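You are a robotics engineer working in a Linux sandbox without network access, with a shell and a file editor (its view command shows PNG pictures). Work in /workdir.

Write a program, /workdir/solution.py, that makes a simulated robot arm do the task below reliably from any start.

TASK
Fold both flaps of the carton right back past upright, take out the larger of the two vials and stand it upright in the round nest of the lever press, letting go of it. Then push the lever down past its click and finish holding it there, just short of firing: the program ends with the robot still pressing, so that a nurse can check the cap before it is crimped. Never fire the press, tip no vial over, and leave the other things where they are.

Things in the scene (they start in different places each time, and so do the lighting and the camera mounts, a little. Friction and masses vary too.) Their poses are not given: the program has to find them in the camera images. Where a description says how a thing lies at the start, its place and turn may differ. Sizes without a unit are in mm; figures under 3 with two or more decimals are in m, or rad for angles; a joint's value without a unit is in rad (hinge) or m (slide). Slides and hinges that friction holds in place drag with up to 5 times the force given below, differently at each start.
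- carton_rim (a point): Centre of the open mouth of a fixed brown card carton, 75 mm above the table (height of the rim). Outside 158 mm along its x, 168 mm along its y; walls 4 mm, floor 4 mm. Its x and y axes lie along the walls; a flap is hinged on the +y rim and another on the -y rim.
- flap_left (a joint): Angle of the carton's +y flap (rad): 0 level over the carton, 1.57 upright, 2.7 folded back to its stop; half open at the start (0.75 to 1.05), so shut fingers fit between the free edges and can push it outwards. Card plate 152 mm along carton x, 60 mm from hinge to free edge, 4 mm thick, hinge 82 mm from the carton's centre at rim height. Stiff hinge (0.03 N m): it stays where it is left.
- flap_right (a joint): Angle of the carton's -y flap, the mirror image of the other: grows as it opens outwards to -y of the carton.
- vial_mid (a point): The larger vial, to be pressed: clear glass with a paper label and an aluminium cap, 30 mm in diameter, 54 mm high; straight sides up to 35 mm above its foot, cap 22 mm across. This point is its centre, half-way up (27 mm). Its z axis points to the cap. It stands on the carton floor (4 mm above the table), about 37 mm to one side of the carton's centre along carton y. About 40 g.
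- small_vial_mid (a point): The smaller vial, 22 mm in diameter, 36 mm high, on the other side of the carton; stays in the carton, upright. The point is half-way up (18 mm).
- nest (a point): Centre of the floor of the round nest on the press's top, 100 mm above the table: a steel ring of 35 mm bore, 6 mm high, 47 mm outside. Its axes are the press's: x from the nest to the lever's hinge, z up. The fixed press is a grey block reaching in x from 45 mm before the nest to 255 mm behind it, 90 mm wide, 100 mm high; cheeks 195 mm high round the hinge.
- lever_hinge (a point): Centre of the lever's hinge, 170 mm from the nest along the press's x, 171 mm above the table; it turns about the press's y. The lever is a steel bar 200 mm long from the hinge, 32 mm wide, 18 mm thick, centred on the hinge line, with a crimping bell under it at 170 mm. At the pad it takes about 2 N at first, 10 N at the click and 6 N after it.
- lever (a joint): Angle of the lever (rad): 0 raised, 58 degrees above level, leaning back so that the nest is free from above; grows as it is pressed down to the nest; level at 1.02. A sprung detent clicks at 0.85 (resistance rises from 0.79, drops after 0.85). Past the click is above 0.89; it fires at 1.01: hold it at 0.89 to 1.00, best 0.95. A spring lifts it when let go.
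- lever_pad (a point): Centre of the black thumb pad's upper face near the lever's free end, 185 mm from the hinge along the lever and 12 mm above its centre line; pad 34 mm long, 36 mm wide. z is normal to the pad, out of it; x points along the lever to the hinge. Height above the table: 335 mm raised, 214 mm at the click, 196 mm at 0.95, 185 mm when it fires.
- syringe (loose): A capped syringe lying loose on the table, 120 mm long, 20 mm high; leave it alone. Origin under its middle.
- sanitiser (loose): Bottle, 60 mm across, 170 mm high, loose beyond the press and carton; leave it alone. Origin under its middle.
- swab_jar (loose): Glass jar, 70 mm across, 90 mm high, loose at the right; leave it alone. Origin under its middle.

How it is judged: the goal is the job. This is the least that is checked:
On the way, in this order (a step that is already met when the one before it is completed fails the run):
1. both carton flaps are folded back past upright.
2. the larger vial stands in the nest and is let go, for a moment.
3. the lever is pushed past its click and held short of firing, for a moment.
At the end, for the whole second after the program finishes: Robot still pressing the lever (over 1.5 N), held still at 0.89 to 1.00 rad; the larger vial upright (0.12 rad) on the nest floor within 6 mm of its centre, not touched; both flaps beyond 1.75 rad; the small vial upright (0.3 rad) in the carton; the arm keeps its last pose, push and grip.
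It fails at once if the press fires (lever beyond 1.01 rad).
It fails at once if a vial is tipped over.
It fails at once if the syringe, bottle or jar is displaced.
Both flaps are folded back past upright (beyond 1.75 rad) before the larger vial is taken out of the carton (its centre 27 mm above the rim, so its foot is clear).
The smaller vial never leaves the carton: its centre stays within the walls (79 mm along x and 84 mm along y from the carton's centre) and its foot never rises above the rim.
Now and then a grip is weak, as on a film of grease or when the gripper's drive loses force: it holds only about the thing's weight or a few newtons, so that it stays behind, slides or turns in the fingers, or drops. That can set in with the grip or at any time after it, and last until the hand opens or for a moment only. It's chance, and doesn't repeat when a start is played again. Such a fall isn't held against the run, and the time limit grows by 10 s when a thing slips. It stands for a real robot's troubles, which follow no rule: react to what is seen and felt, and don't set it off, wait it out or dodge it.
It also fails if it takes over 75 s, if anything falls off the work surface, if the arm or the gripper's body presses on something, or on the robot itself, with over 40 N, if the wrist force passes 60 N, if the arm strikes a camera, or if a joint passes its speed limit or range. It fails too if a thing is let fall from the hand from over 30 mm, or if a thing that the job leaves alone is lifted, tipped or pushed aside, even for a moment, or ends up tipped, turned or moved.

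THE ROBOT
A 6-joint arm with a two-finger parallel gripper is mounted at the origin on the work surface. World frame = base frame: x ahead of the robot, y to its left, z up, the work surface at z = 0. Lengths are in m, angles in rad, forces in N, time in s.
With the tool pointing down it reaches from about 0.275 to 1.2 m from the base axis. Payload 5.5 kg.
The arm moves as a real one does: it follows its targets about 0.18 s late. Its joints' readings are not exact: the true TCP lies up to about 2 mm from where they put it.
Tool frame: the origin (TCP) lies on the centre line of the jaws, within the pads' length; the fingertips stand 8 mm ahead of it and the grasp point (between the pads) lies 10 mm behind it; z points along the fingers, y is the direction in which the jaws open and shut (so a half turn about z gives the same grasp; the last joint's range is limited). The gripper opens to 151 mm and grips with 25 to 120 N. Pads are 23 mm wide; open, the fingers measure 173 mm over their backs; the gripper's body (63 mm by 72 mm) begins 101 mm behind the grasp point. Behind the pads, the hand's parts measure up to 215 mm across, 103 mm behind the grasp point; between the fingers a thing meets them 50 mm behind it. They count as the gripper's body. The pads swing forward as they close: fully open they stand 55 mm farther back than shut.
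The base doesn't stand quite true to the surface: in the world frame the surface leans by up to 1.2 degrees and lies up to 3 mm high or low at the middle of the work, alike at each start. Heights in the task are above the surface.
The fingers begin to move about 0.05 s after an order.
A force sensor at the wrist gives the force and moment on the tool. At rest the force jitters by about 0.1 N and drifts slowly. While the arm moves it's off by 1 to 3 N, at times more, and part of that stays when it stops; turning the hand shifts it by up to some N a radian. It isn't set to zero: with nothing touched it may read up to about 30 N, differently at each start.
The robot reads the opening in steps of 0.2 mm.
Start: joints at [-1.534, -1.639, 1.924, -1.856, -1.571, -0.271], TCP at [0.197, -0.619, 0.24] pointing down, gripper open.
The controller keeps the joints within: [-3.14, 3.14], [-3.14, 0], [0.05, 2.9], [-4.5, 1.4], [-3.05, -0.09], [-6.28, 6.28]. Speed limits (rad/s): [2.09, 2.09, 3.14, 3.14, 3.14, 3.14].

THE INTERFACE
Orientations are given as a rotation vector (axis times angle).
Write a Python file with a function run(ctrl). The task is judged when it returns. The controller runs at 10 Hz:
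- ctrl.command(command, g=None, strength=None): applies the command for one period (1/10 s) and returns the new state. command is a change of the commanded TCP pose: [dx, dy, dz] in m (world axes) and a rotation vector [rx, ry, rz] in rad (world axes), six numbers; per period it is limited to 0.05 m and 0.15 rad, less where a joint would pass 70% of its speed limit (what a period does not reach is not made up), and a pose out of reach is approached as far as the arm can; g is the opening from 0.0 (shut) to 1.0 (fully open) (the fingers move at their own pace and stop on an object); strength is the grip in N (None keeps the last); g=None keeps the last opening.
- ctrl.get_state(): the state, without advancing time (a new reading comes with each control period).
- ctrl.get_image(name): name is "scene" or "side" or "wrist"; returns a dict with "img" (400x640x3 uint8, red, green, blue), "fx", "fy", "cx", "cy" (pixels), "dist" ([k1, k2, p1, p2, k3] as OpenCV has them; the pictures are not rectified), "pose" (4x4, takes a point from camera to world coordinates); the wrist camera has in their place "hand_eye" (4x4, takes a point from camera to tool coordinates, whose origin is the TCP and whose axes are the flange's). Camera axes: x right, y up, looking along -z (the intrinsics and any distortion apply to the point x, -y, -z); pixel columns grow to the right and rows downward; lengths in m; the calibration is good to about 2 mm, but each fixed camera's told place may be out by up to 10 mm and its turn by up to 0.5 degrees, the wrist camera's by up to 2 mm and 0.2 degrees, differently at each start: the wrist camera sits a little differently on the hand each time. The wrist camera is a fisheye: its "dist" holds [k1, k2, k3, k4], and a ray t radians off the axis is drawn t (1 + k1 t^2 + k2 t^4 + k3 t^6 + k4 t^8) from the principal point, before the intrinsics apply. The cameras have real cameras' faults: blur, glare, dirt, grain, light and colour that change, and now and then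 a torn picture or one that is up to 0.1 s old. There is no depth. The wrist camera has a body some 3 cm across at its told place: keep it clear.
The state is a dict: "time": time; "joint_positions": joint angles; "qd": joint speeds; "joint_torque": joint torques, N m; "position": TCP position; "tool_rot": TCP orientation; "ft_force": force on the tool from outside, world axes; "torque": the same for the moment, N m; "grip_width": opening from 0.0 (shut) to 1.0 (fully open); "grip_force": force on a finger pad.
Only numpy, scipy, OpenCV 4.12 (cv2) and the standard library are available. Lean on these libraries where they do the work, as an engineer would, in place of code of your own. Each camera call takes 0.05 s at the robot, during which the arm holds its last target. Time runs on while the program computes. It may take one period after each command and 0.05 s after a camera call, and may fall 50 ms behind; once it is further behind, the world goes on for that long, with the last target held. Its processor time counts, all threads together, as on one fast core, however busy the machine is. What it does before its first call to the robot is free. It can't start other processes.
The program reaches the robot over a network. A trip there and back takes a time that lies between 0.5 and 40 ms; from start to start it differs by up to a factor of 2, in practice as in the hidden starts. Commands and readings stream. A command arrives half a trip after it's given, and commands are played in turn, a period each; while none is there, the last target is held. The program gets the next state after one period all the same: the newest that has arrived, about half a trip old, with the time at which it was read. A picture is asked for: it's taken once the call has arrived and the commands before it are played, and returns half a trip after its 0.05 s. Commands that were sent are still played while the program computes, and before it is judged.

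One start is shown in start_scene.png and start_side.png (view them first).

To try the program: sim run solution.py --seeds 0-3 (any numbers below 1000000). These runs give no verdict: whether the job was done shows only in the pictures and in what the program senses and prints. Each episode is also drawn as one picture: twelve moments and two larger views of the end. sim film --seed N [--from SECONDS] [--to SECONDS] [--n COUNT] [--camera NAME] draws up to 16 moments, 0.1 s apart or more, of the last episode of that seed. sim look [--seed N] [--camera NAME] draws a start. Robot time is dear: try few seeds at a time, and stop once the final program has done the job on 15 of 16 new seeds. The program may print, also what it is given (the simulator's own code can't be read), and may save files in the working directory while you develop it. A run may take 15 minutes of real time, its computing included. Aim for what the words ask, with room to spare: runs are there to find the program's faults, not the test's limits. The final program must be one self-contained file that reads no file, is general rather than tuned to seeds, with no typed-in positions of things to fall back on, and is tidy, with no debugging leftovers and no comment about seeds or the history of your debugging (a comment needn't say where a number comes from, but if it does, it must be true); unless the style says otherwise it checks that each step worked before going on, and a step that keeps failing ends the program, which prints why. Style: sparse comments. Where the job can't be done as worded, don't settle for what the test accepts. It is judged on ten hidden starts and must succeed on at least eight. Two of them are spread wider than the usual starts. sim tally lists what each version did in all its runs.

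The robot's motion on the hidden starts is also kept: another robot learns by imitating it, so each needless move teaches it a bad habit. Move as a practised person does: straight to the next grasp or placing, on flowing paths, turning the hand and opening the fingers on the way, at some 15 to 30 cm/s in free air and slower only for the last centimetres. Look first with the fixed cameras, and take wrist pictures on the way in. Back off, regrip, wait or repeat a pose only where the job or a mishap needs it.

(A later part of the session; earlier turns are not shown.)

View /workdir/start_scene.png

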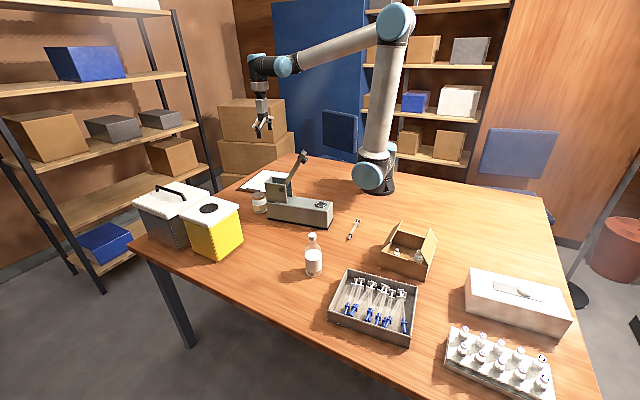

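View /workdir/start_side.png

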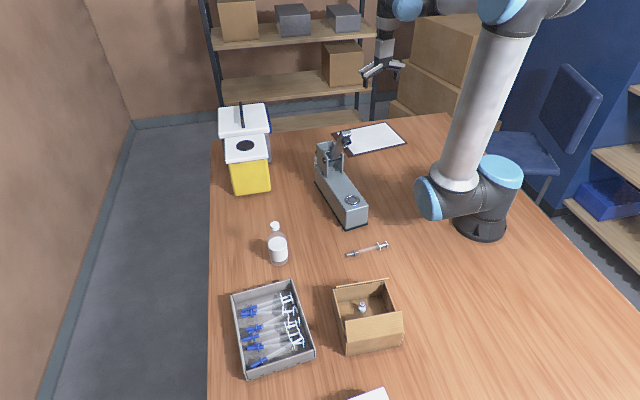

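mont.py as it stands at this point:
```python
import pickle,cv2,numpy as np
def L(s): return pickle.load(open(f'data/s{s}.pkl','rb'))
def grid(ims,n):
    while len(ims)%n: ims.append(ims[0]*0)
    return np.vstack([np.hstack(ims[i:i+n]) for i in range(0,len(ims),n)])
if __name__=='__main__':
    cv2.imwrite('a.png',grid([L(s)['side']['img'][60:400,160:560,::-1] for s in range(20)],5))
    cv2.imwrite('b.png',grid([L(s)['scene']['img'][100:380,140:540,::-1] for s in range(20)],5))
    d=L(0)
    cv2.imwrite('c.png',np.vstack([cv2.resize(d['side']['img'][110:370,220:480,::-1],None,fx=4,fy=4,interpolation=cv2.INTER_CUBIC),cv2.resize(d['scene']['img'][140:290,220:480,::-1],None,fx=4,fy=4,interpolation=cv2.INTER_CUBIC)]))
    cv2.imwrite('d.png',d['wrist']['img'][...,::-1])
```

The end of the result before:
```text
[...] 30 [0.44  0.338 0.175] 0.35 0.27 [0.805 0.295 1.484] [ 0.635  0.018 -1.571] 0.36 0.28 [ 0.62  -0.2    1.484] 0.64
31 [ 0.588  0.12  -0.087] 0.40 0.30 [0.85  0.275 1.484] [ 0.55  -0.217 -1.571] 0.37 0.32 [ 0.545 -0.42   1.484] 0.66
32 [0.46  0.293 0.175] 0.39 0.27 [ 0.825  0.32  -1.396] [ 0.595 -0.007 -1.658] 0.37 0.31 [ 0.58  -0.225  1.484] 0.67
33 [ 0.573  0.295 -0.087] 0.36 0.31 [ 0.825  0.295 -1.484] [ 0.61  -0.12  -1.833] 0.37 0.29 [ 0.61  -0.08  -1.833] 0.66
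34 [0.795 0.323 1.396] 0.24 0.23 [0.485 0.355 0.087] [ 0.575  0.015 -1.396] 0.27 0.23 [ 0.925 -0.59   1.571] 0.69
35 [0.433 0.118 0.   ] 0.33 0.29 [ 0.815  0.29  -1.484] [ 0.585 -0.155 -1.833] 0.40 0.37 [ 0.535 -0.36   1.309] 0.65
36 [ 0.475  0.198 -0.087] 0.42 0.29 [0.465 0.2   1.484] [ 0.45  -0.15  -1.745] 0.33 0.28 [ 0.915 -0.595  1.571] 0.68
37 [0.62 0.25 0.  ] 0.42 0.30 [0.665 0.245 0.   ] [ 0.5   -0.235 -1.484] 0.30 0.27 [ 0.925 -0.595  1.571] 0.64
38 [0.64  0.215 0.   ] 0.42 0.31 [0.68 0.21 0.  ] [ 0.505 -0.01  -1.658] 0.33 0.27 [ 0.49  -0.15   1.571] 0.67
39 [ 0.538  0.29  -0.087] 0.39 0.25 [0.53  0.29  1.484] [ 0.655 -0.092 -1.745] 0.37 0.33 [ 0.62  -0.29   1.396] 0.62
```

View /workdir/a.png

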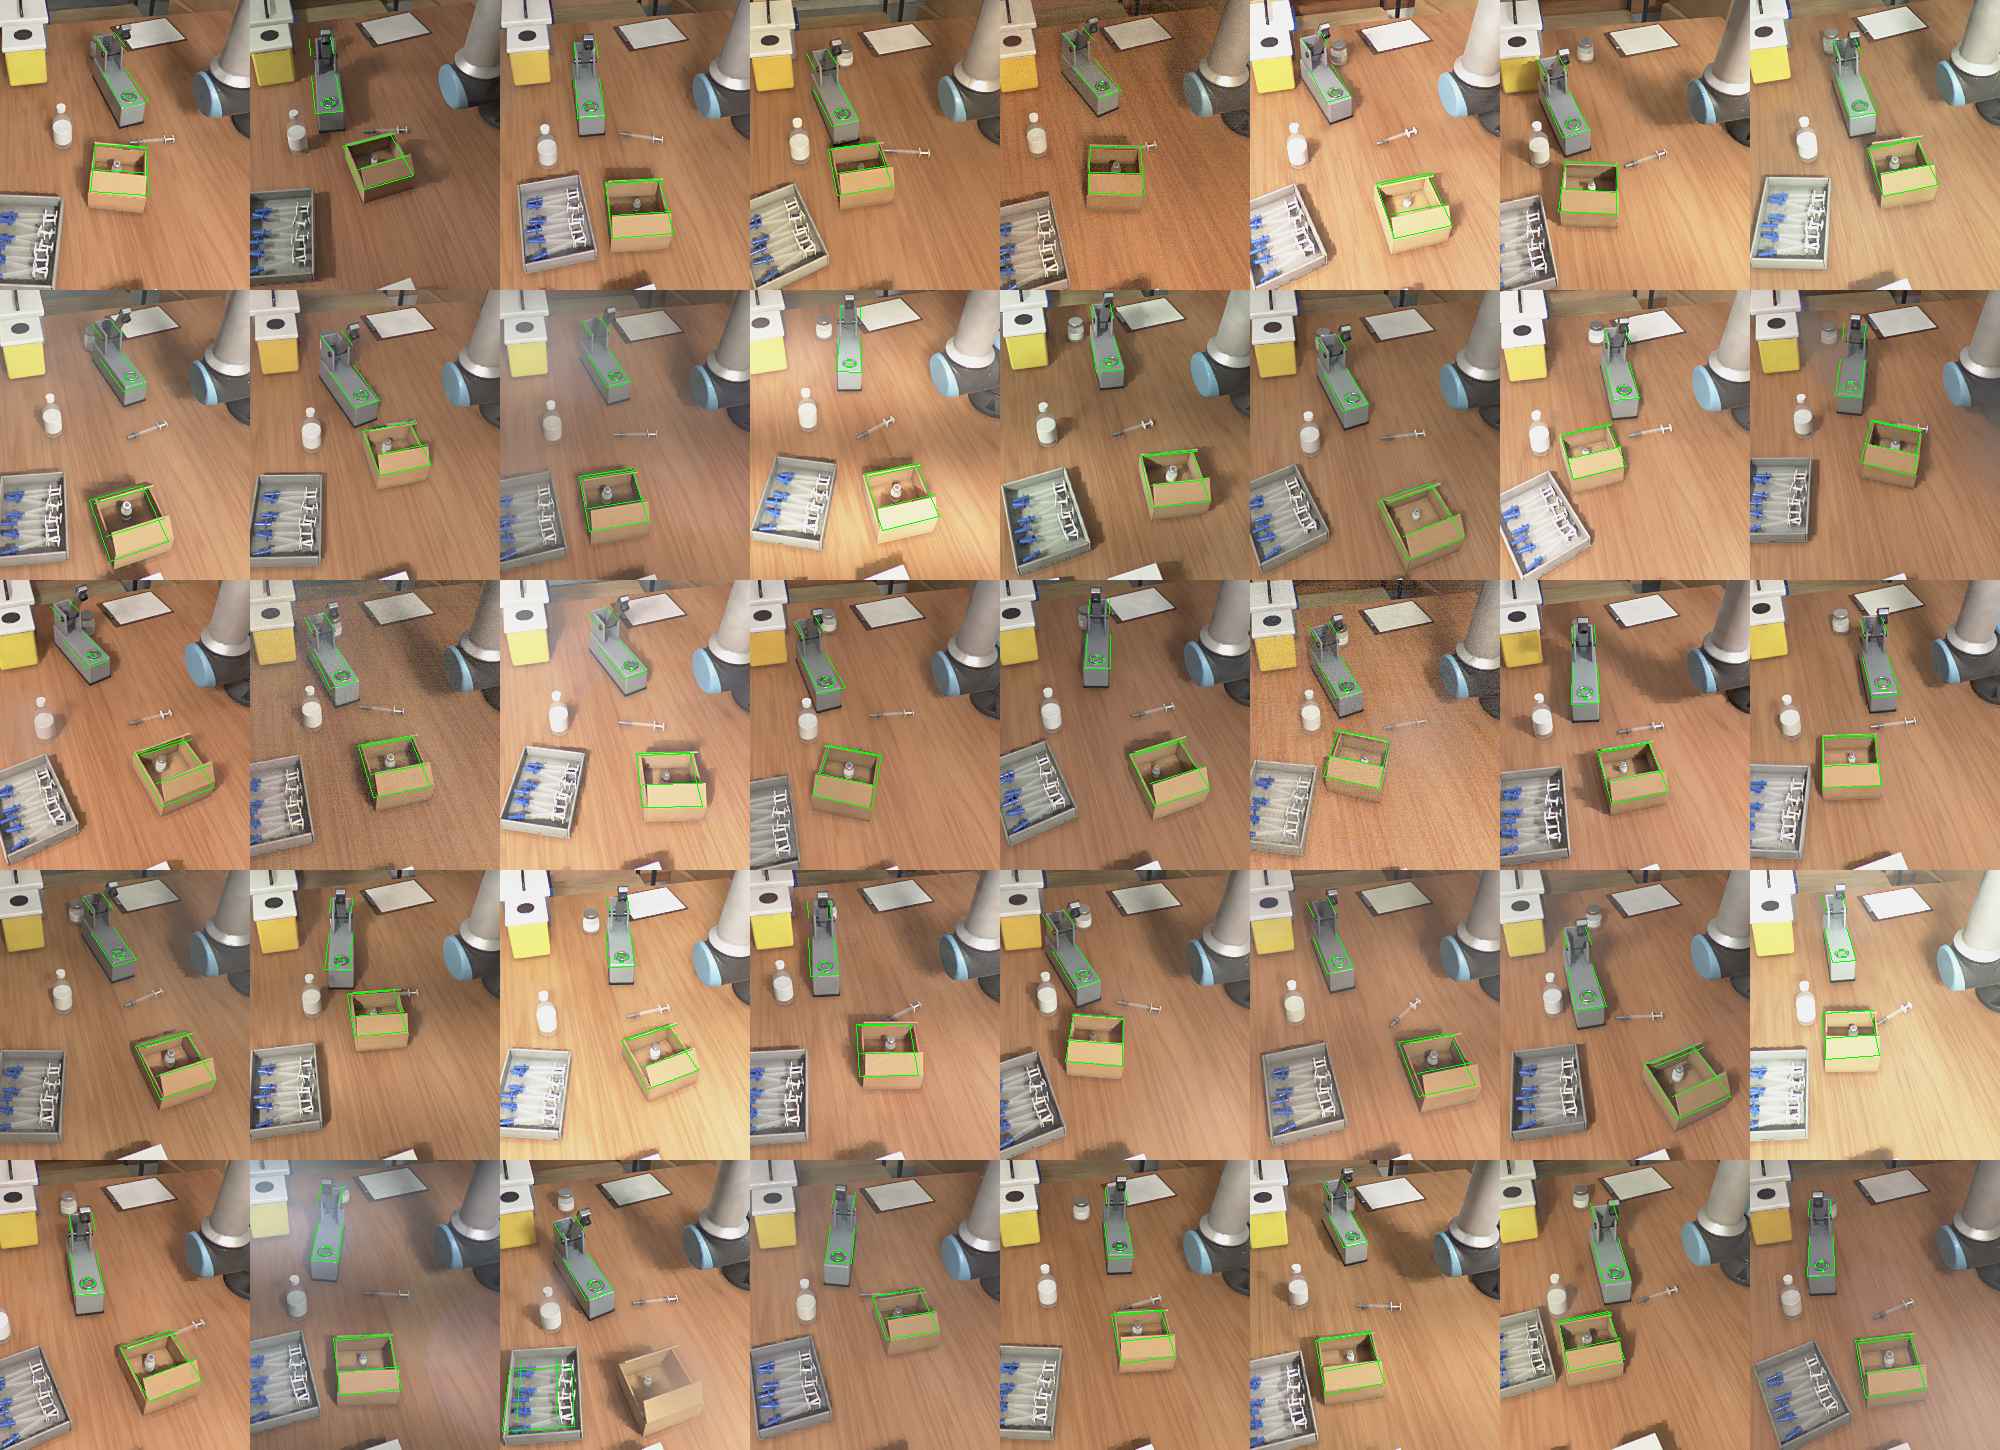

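```bash
cd /workdir; cp vis.py ex.py; cat >> ex.py <<'E'
import pickle,time
def down(h): return rot_z(h)@np.diag([1.,-1,-1])
def run(ctrl):
    np.set_printoptions(precision=4,suppress=True)
    log=[];shots=[]
    sh=[ctrl.get_image(n) for n in('side','scene')]
    vs=[View(s,s['pose']) for s in sh]
    C=search_outline(vs,CARTON_OUTLINE,180)[0];P=search_outline(vs,PRESS_OUTLINE,360)[0]
    st=ctrl.get_state(); R=Rotation.from_rotvec(st['tool_rot']).as_matrix()
    cur=np.array([*st['position'],np.arctan2(R[1,0],R[0,0])])
    def go(p,h,v=.25,g=None):
        nonlocal cur
        t=np.array([*p,h]); n=int(max(np.linalg.norm(t[:3]-cur[:3])/v,abs(h-cur[3])/1.)*10)+1
        d=(t-cur)/n
        for i in range(n):
            s=ctrl.command([*d[:3],0,0,d[3]],g=g);cur=cur+d;log.append((cur,s))
    def snap(tag):
        for i in range(6): s=ctrl.command([0]*6);log.append((cur,s))
        shots.append((tag,ctrl.get_image('wrist'),s,ctrl.get_image('side')));print(tag,s['time'],ctrl.get_state()['time'],s['position']-cur[:3],s['grip_width'],s['ft_force'])
    W=lambda F,p: F[:3]+rot_z(F[3])@p
    go(cur[:3]+[0.05,.05,.17],cur[3]+.5,g=0)
    hp=P[3]+np.pi;hc=C[3]+np.pi/2
    go(W(P,[.12,-.08,.41]),hp-.7);snap('p0')
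    go(W(P,[-.0,0,.39]),hp);snap('p1')
    go(W(P,[-.0,0,.20]),hp,g=.2);snap('p2')
    go(W(P,[-.0,0,.15]),hp,g=.2);snap('p3')
    go(W(P,[-.05,0,.24]),hp,g=0)
    go(W(C,[0,-.04,.24]),hc);snap('c0')
    go(W(C,[0,0,.16]),hc);snap('c1')
    go(W(C,[0,0,.108]),hc)
    for sd in(1,-1):
        for y,z in[(.038,.100),(.055,.11),(.082,.117),(.098,.113),(.110,.104)]:
            go(W(C,[0,sd*(y-.012),z+.008]),hc,.1)
        go(W(C,[0,0,.112]),hc)
    snap('c2')
    go(W(C,[0,-.04,.15]),hc,g=.4);snap('c3')
    pickle.dump(dict(sh=sh,C=C,P=P,log=log,shots=shots),open('data/e_%d.pkl'%(C[0]*1000),'wb'))
E
sim run ex.py --seeds 0-1; ls data/e* pics
```

```text
seed 0: ran (18.09 s, 0.68 s of it while the program computed)
  peaks (forces smoothed over 0.04 s; joint_speed as a share of its limit): {'wrist_N': 15.99, 'joint_speed': 0.31}
  printed:
    p0 4.1 4.225 [-0.     -0.0001 -0.    ] 0.0 [  3.9074   9.7629 -24.6954]
    p1 5.625 5.75 [ 0. -0.  0.] -0.0 [  5.7716   8.5505 -24.6749]
    p2 7.15 7.275 [0. 0. 0.] 0.20063660477453582 [  5.6368   8.5974 -24.6715]
    p3 8.175 8.3 [0. 0. 0.] 0.20063660477453582 [  6.0712   8.6604 -24.4914]
    c0 10.3 10.4167 [-0.     -0.0001 -0.    ] 0.0 [  4.7572   9.0299 -24.4923]
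    c1 11.4167 11.5417 [0.     0.     0.0001] 0.0 [  4.3333   8.8174 -24.7884]
    c2 15.6417 15.7667 [ 0.     -0.0001 -0.    ] -0.0 [  4.7154   8.9044 -24.7709]
    c3 16.6667 16.7917 [ 0.0001  0.0001 -0.0001] 0.3996286472148542 [  4.7993   9.3784 -24.7969]
seed 1: ran (17.86 s, 0.63 s of it while the program computed)
  peaks (forces smoothed over 0.04 s; joint_speed as a share of its limit): {'wrist_N': 13.1, 'joint_speed': 0.22}
  printed:
    p0 4.0583 4.1833 [-0.0001 -0.0001  0.    ] 0.0 [ 1.9821 -9.8469 -6.3422]
    p1 5.5833 5.7083 [-0.0001 -0.0001 -0.    ] 0.0 [ 0.192  -9.937  -6.1128]
    p2 7.1083 7.2333 [-0.     -0.      0.0001] 0.20063660477453582 [ 0.7049 -9.6221 -6.0886]
    p3 8.0333 8.1583 [-0.      0.      0.0001] 0.20063660477453582 [  0.6298 -10.1797  -6.1801]
    c0 10.0583 10.1833 [ 0.     -0.0001  0.    ] 0.0 [ -0.0833 -10.1619  -6.4826]
    c1 11.1833 11.3083 [-0.     -0.      0.0001] 0.0 [  0.2641 -10.0252  -6.4297]
    c2 15.4083 15.5333 [-0.     -0.0001  0.    ] 0.0 [  0.2114 -10.2743  -6.5522]
    c3 16.4333 16.5583 [-0.      0.0001 -0.0001] 0.3996286472148542 [  0.0325 -10.0119  -6.2939]
seed 0 drawn, picture: /workdir/pics/film_44_0.png
seed 1 drawn, picture: /workdir/pics/film_44_1.png
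2 run
data/e_532.pkl
data/e_552.pkl

pics:
film_44_0.png
film_44_1.png
```

```bash
cd /workdir; python3 - <<'E'
from mont import *
d=pickle.load(open('data/e_552.pkl','rb'));e=pickle.load(open('data/e_532.pkl','rb'))
cv2.imwrite('a.png',grid([s[1]['img'][...,::-1] for s in d['shots']+e['shots'][1:]],3))
up=lambda i:cv2.resize(i[60:260,220:460,::-1],None,fx=4,fy=4,interpolation=cv2.INTER_CUBIC)
cv2.imwrite('b.png',grid([up(x['shots'][k][1]['img']) for x in(d,e) for k in(2,7)],2))
E
```

View /workdir/a.png

View /workdir/b.png

View /workdir/pics/film_44_0.png

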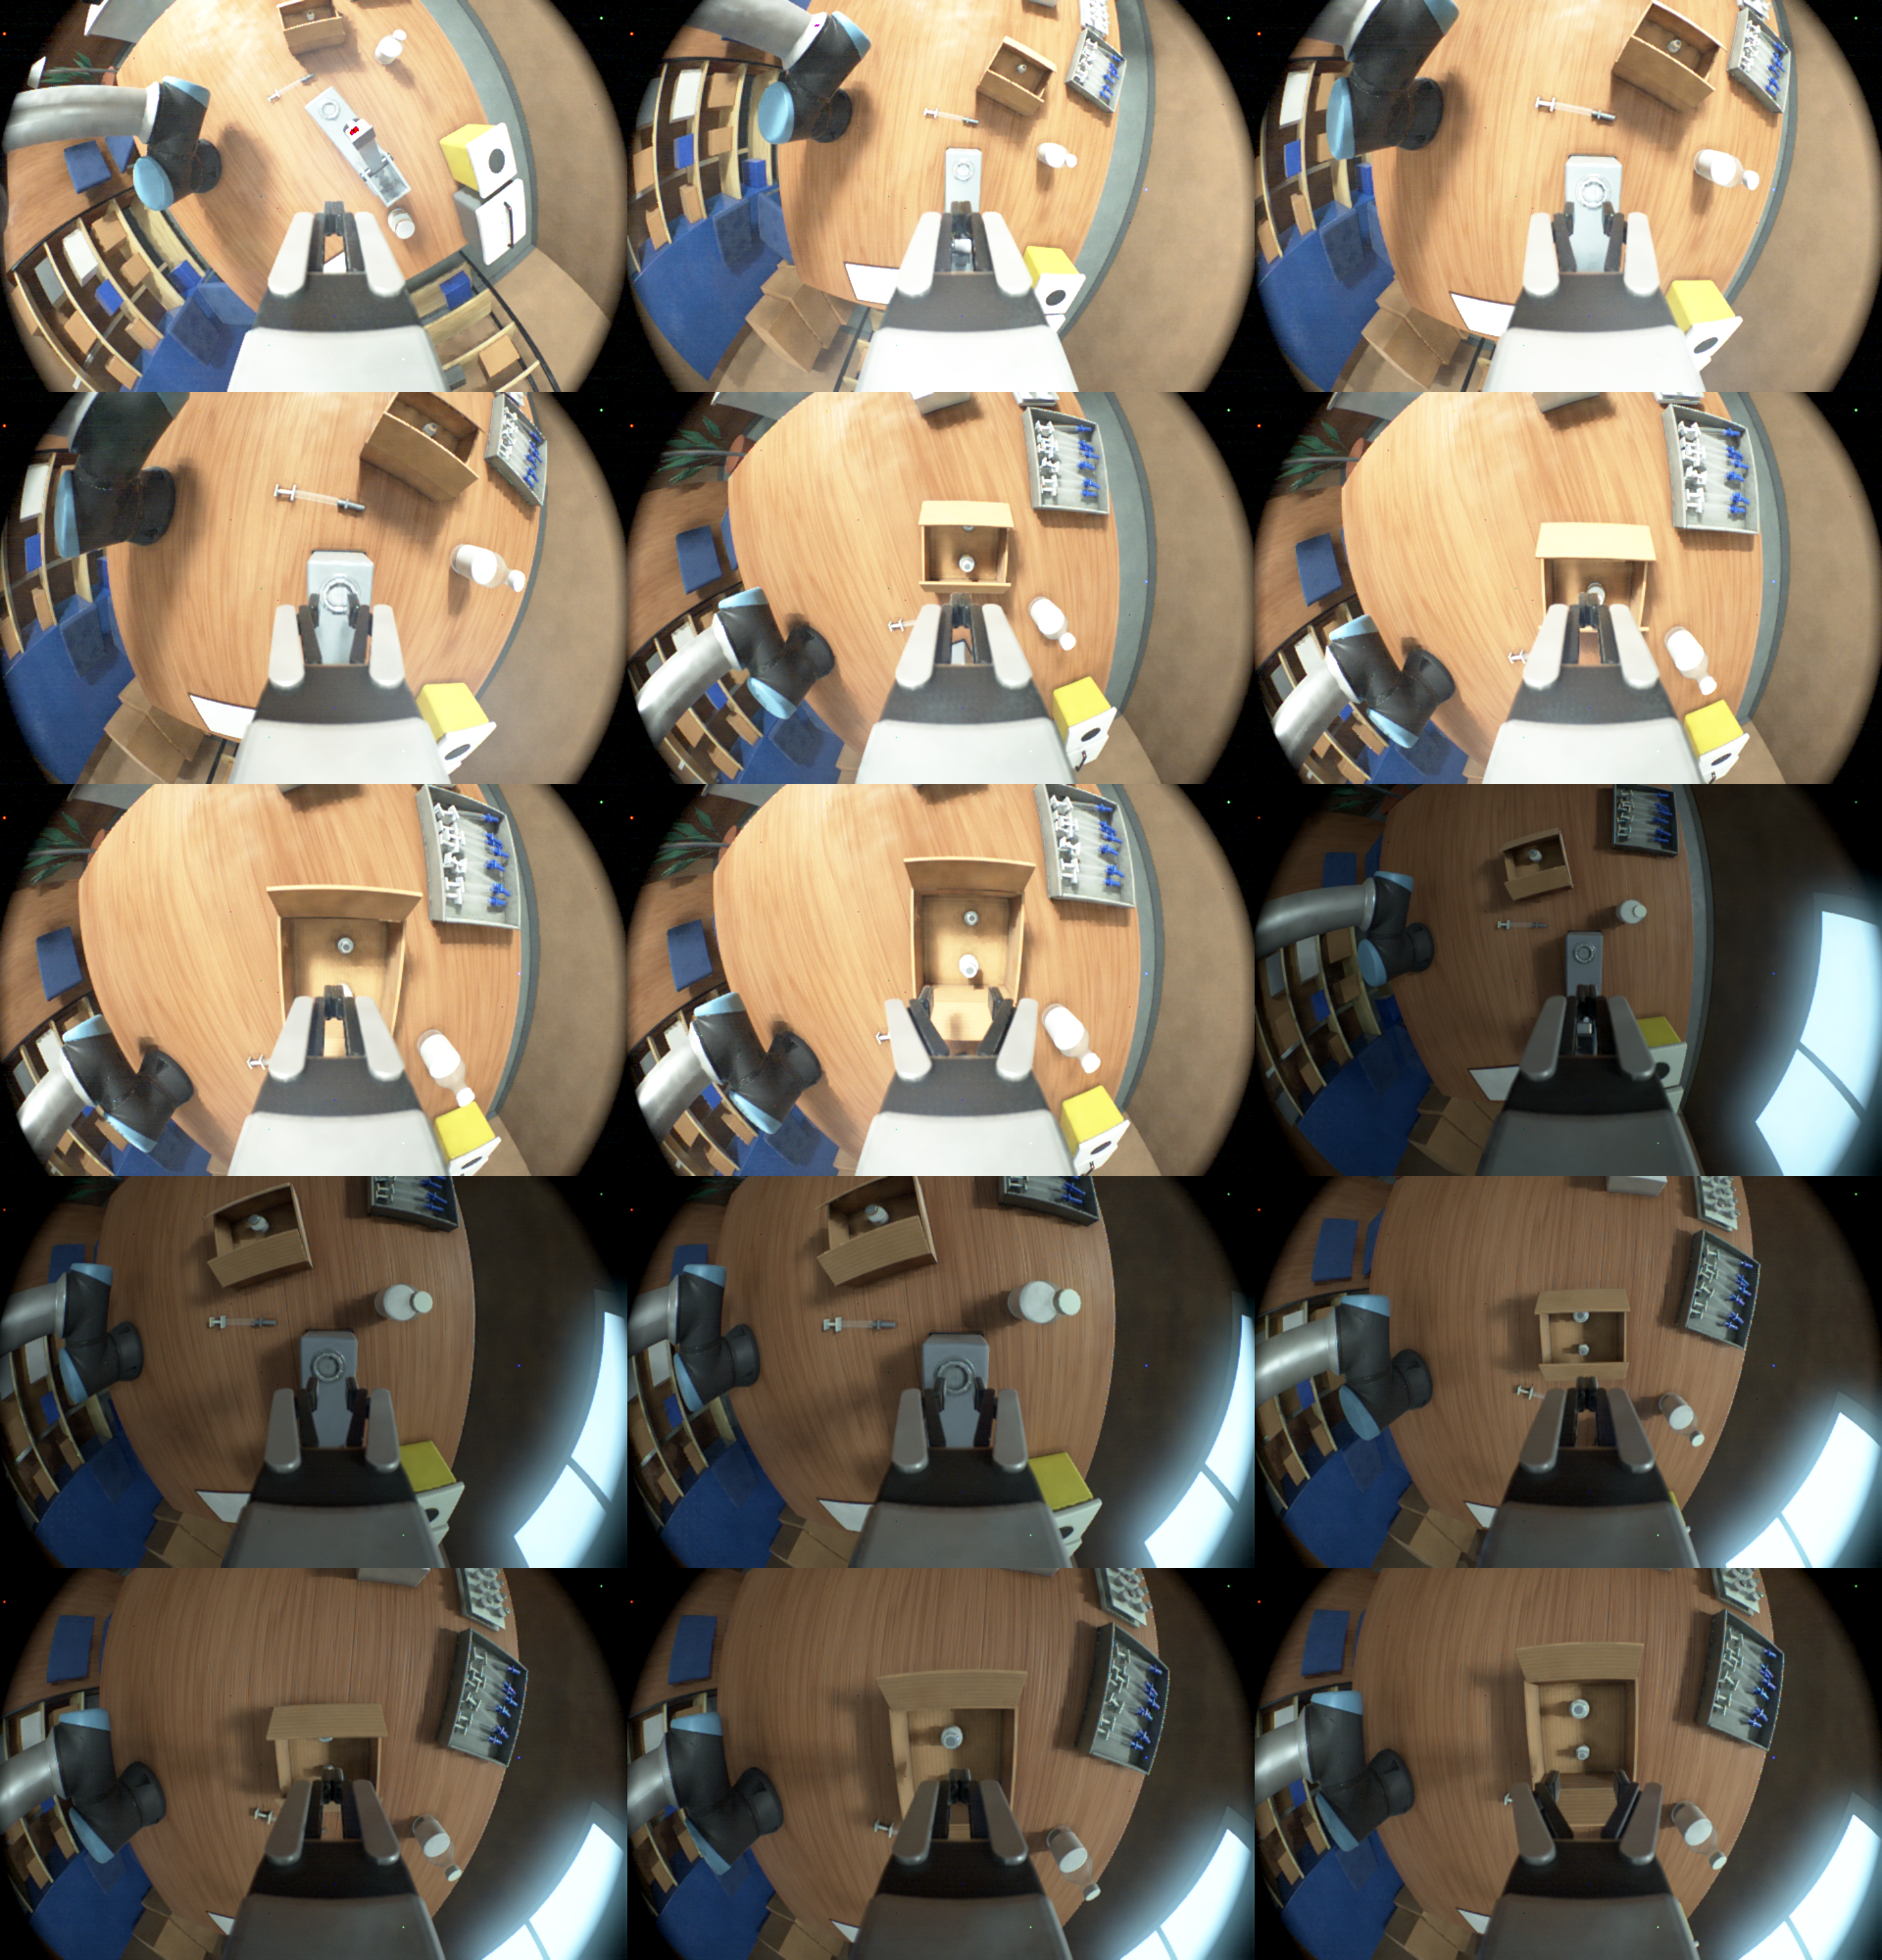

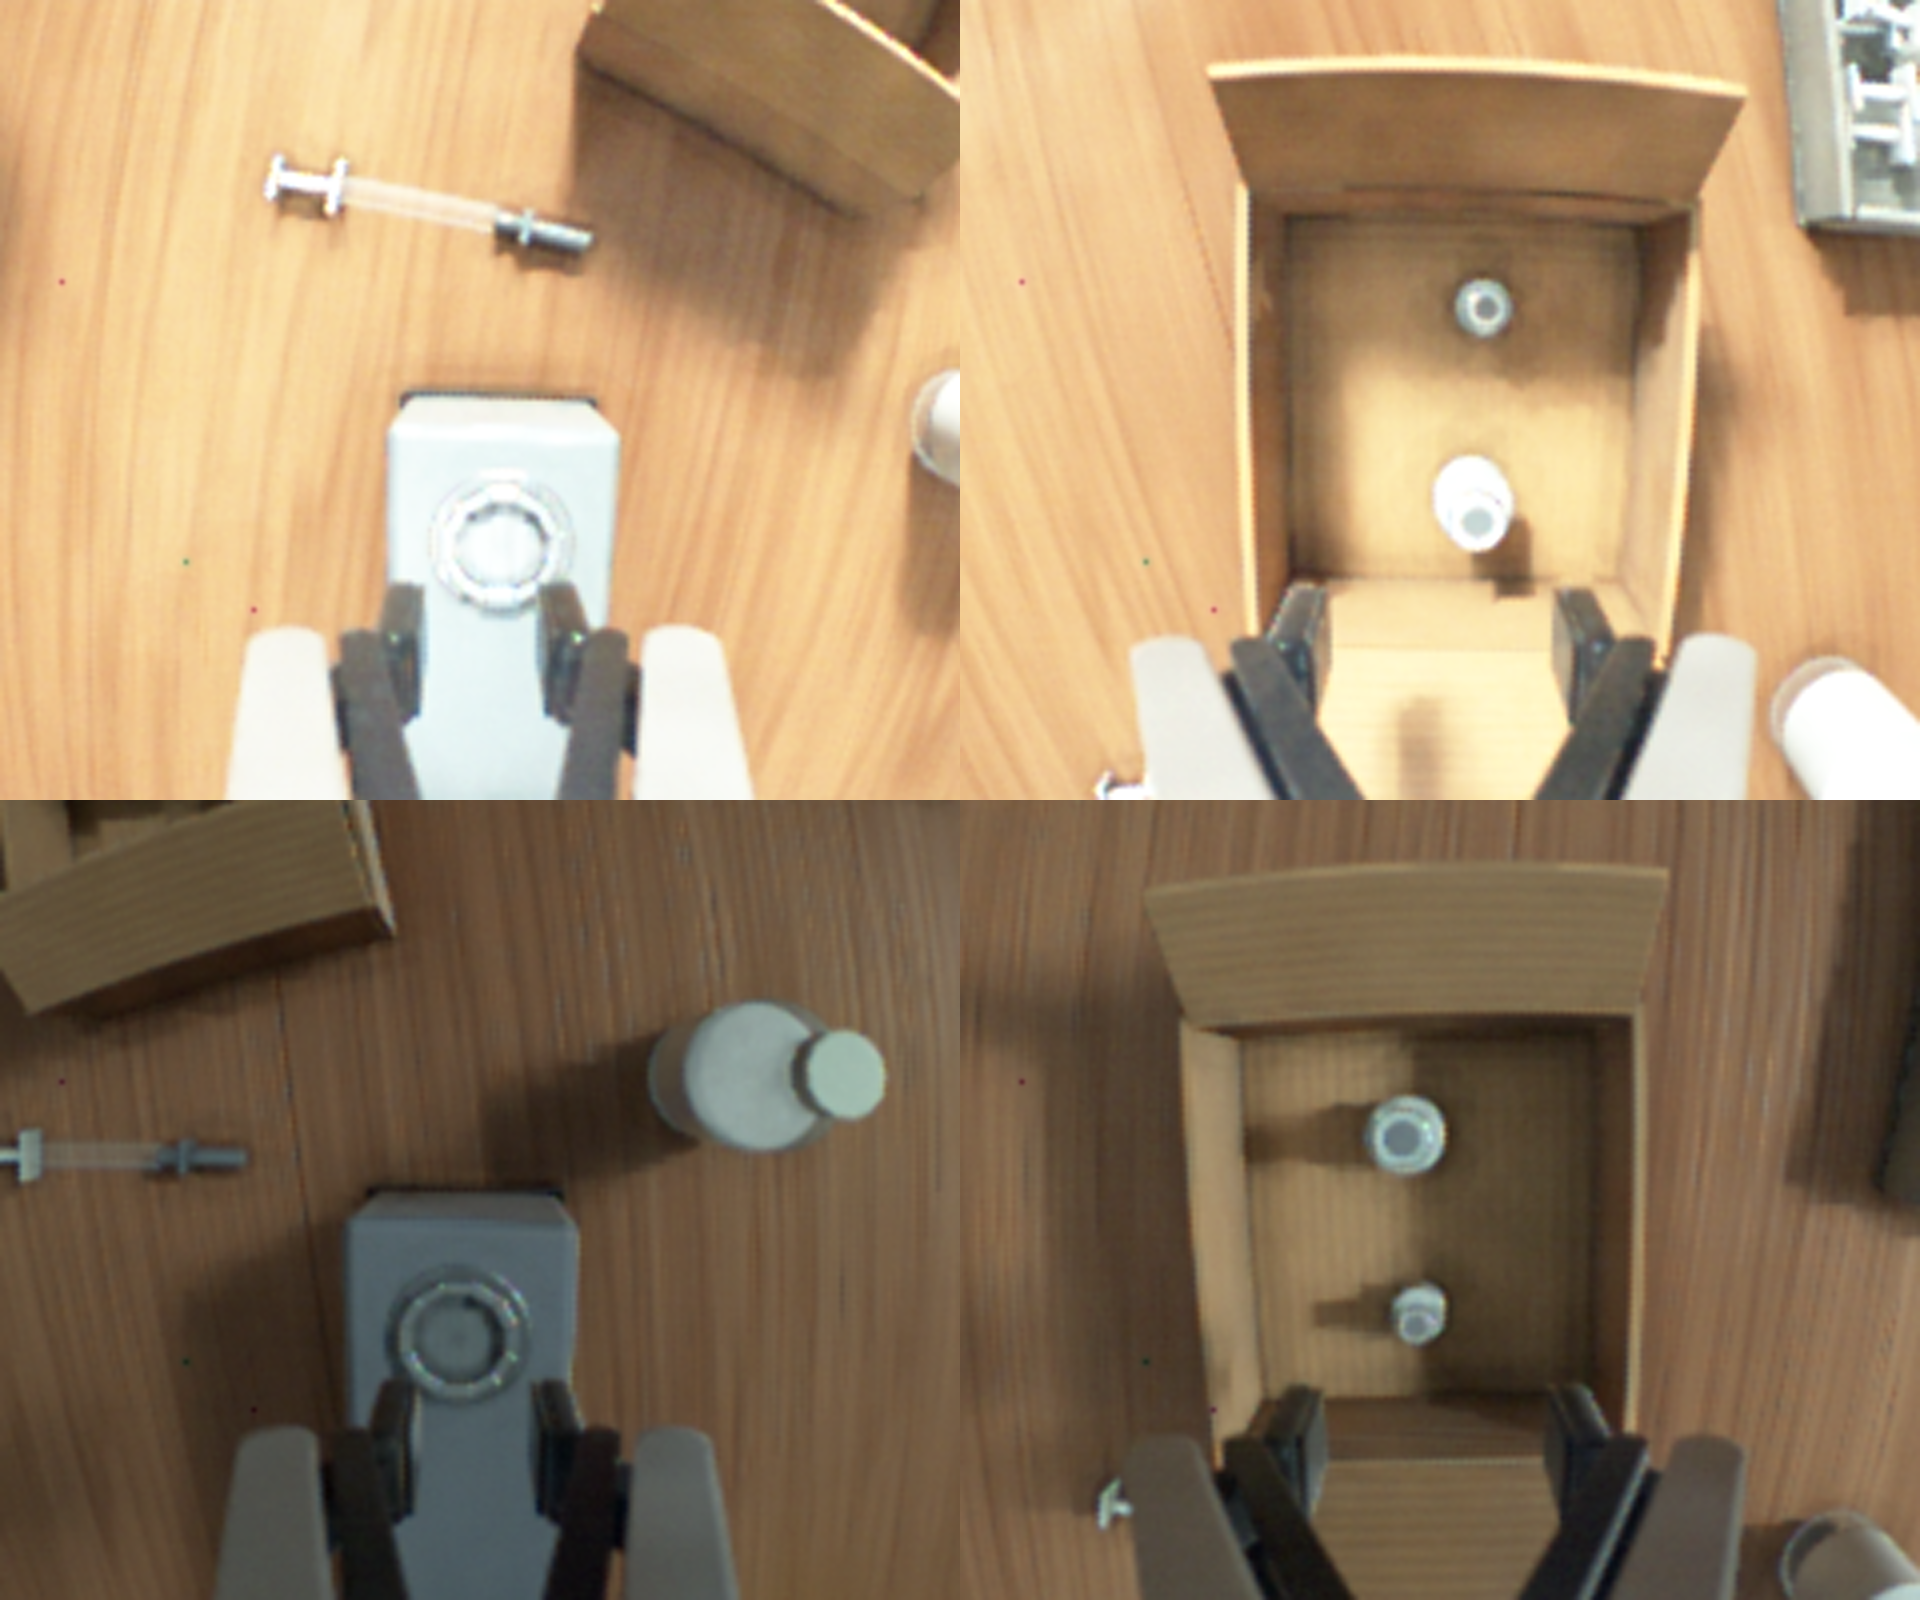

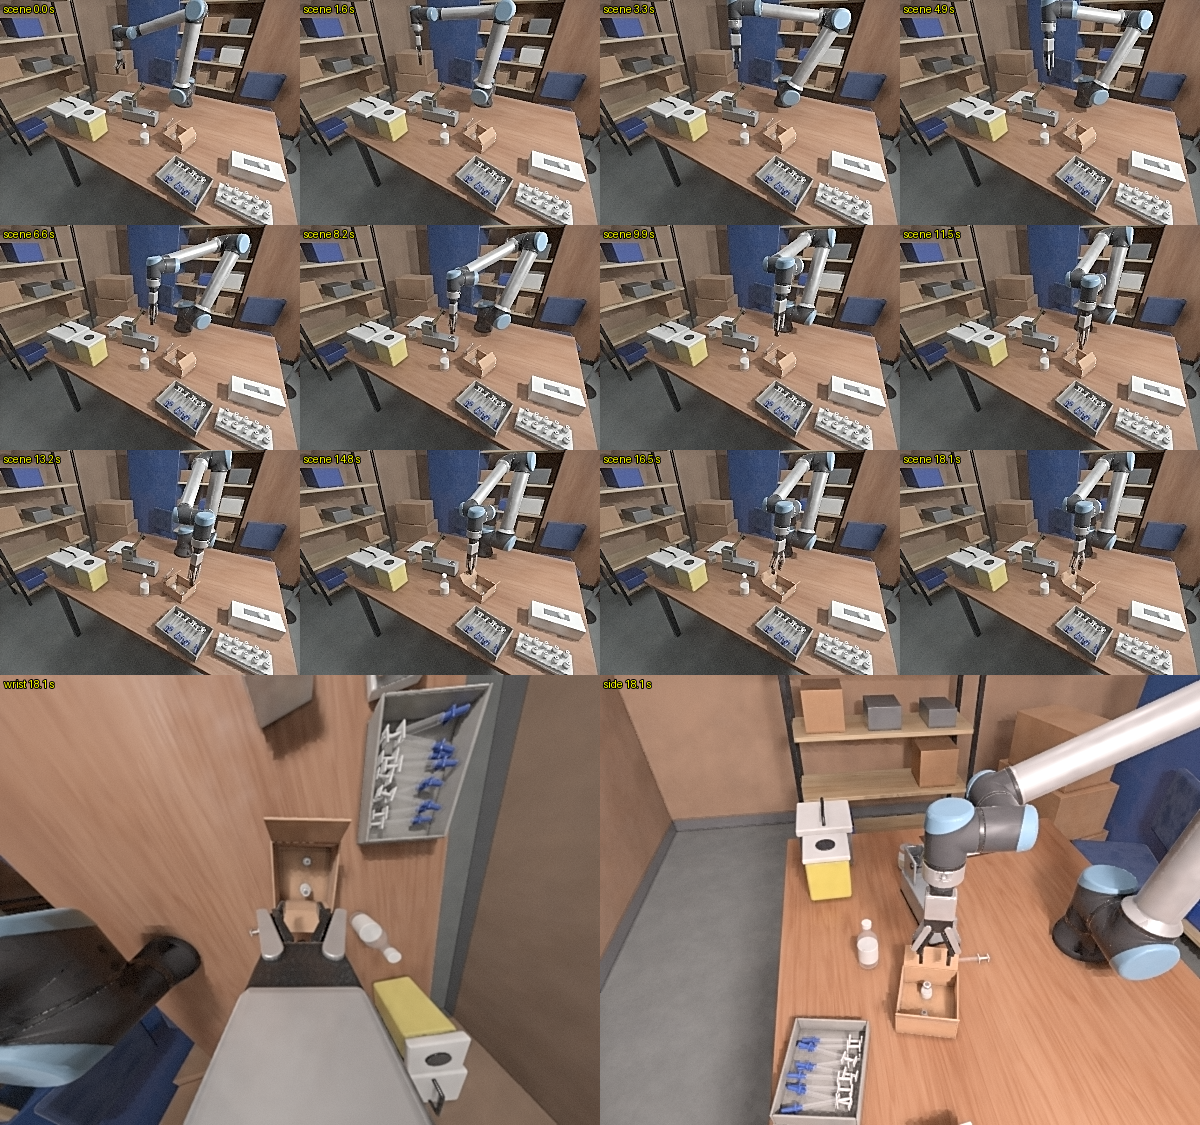

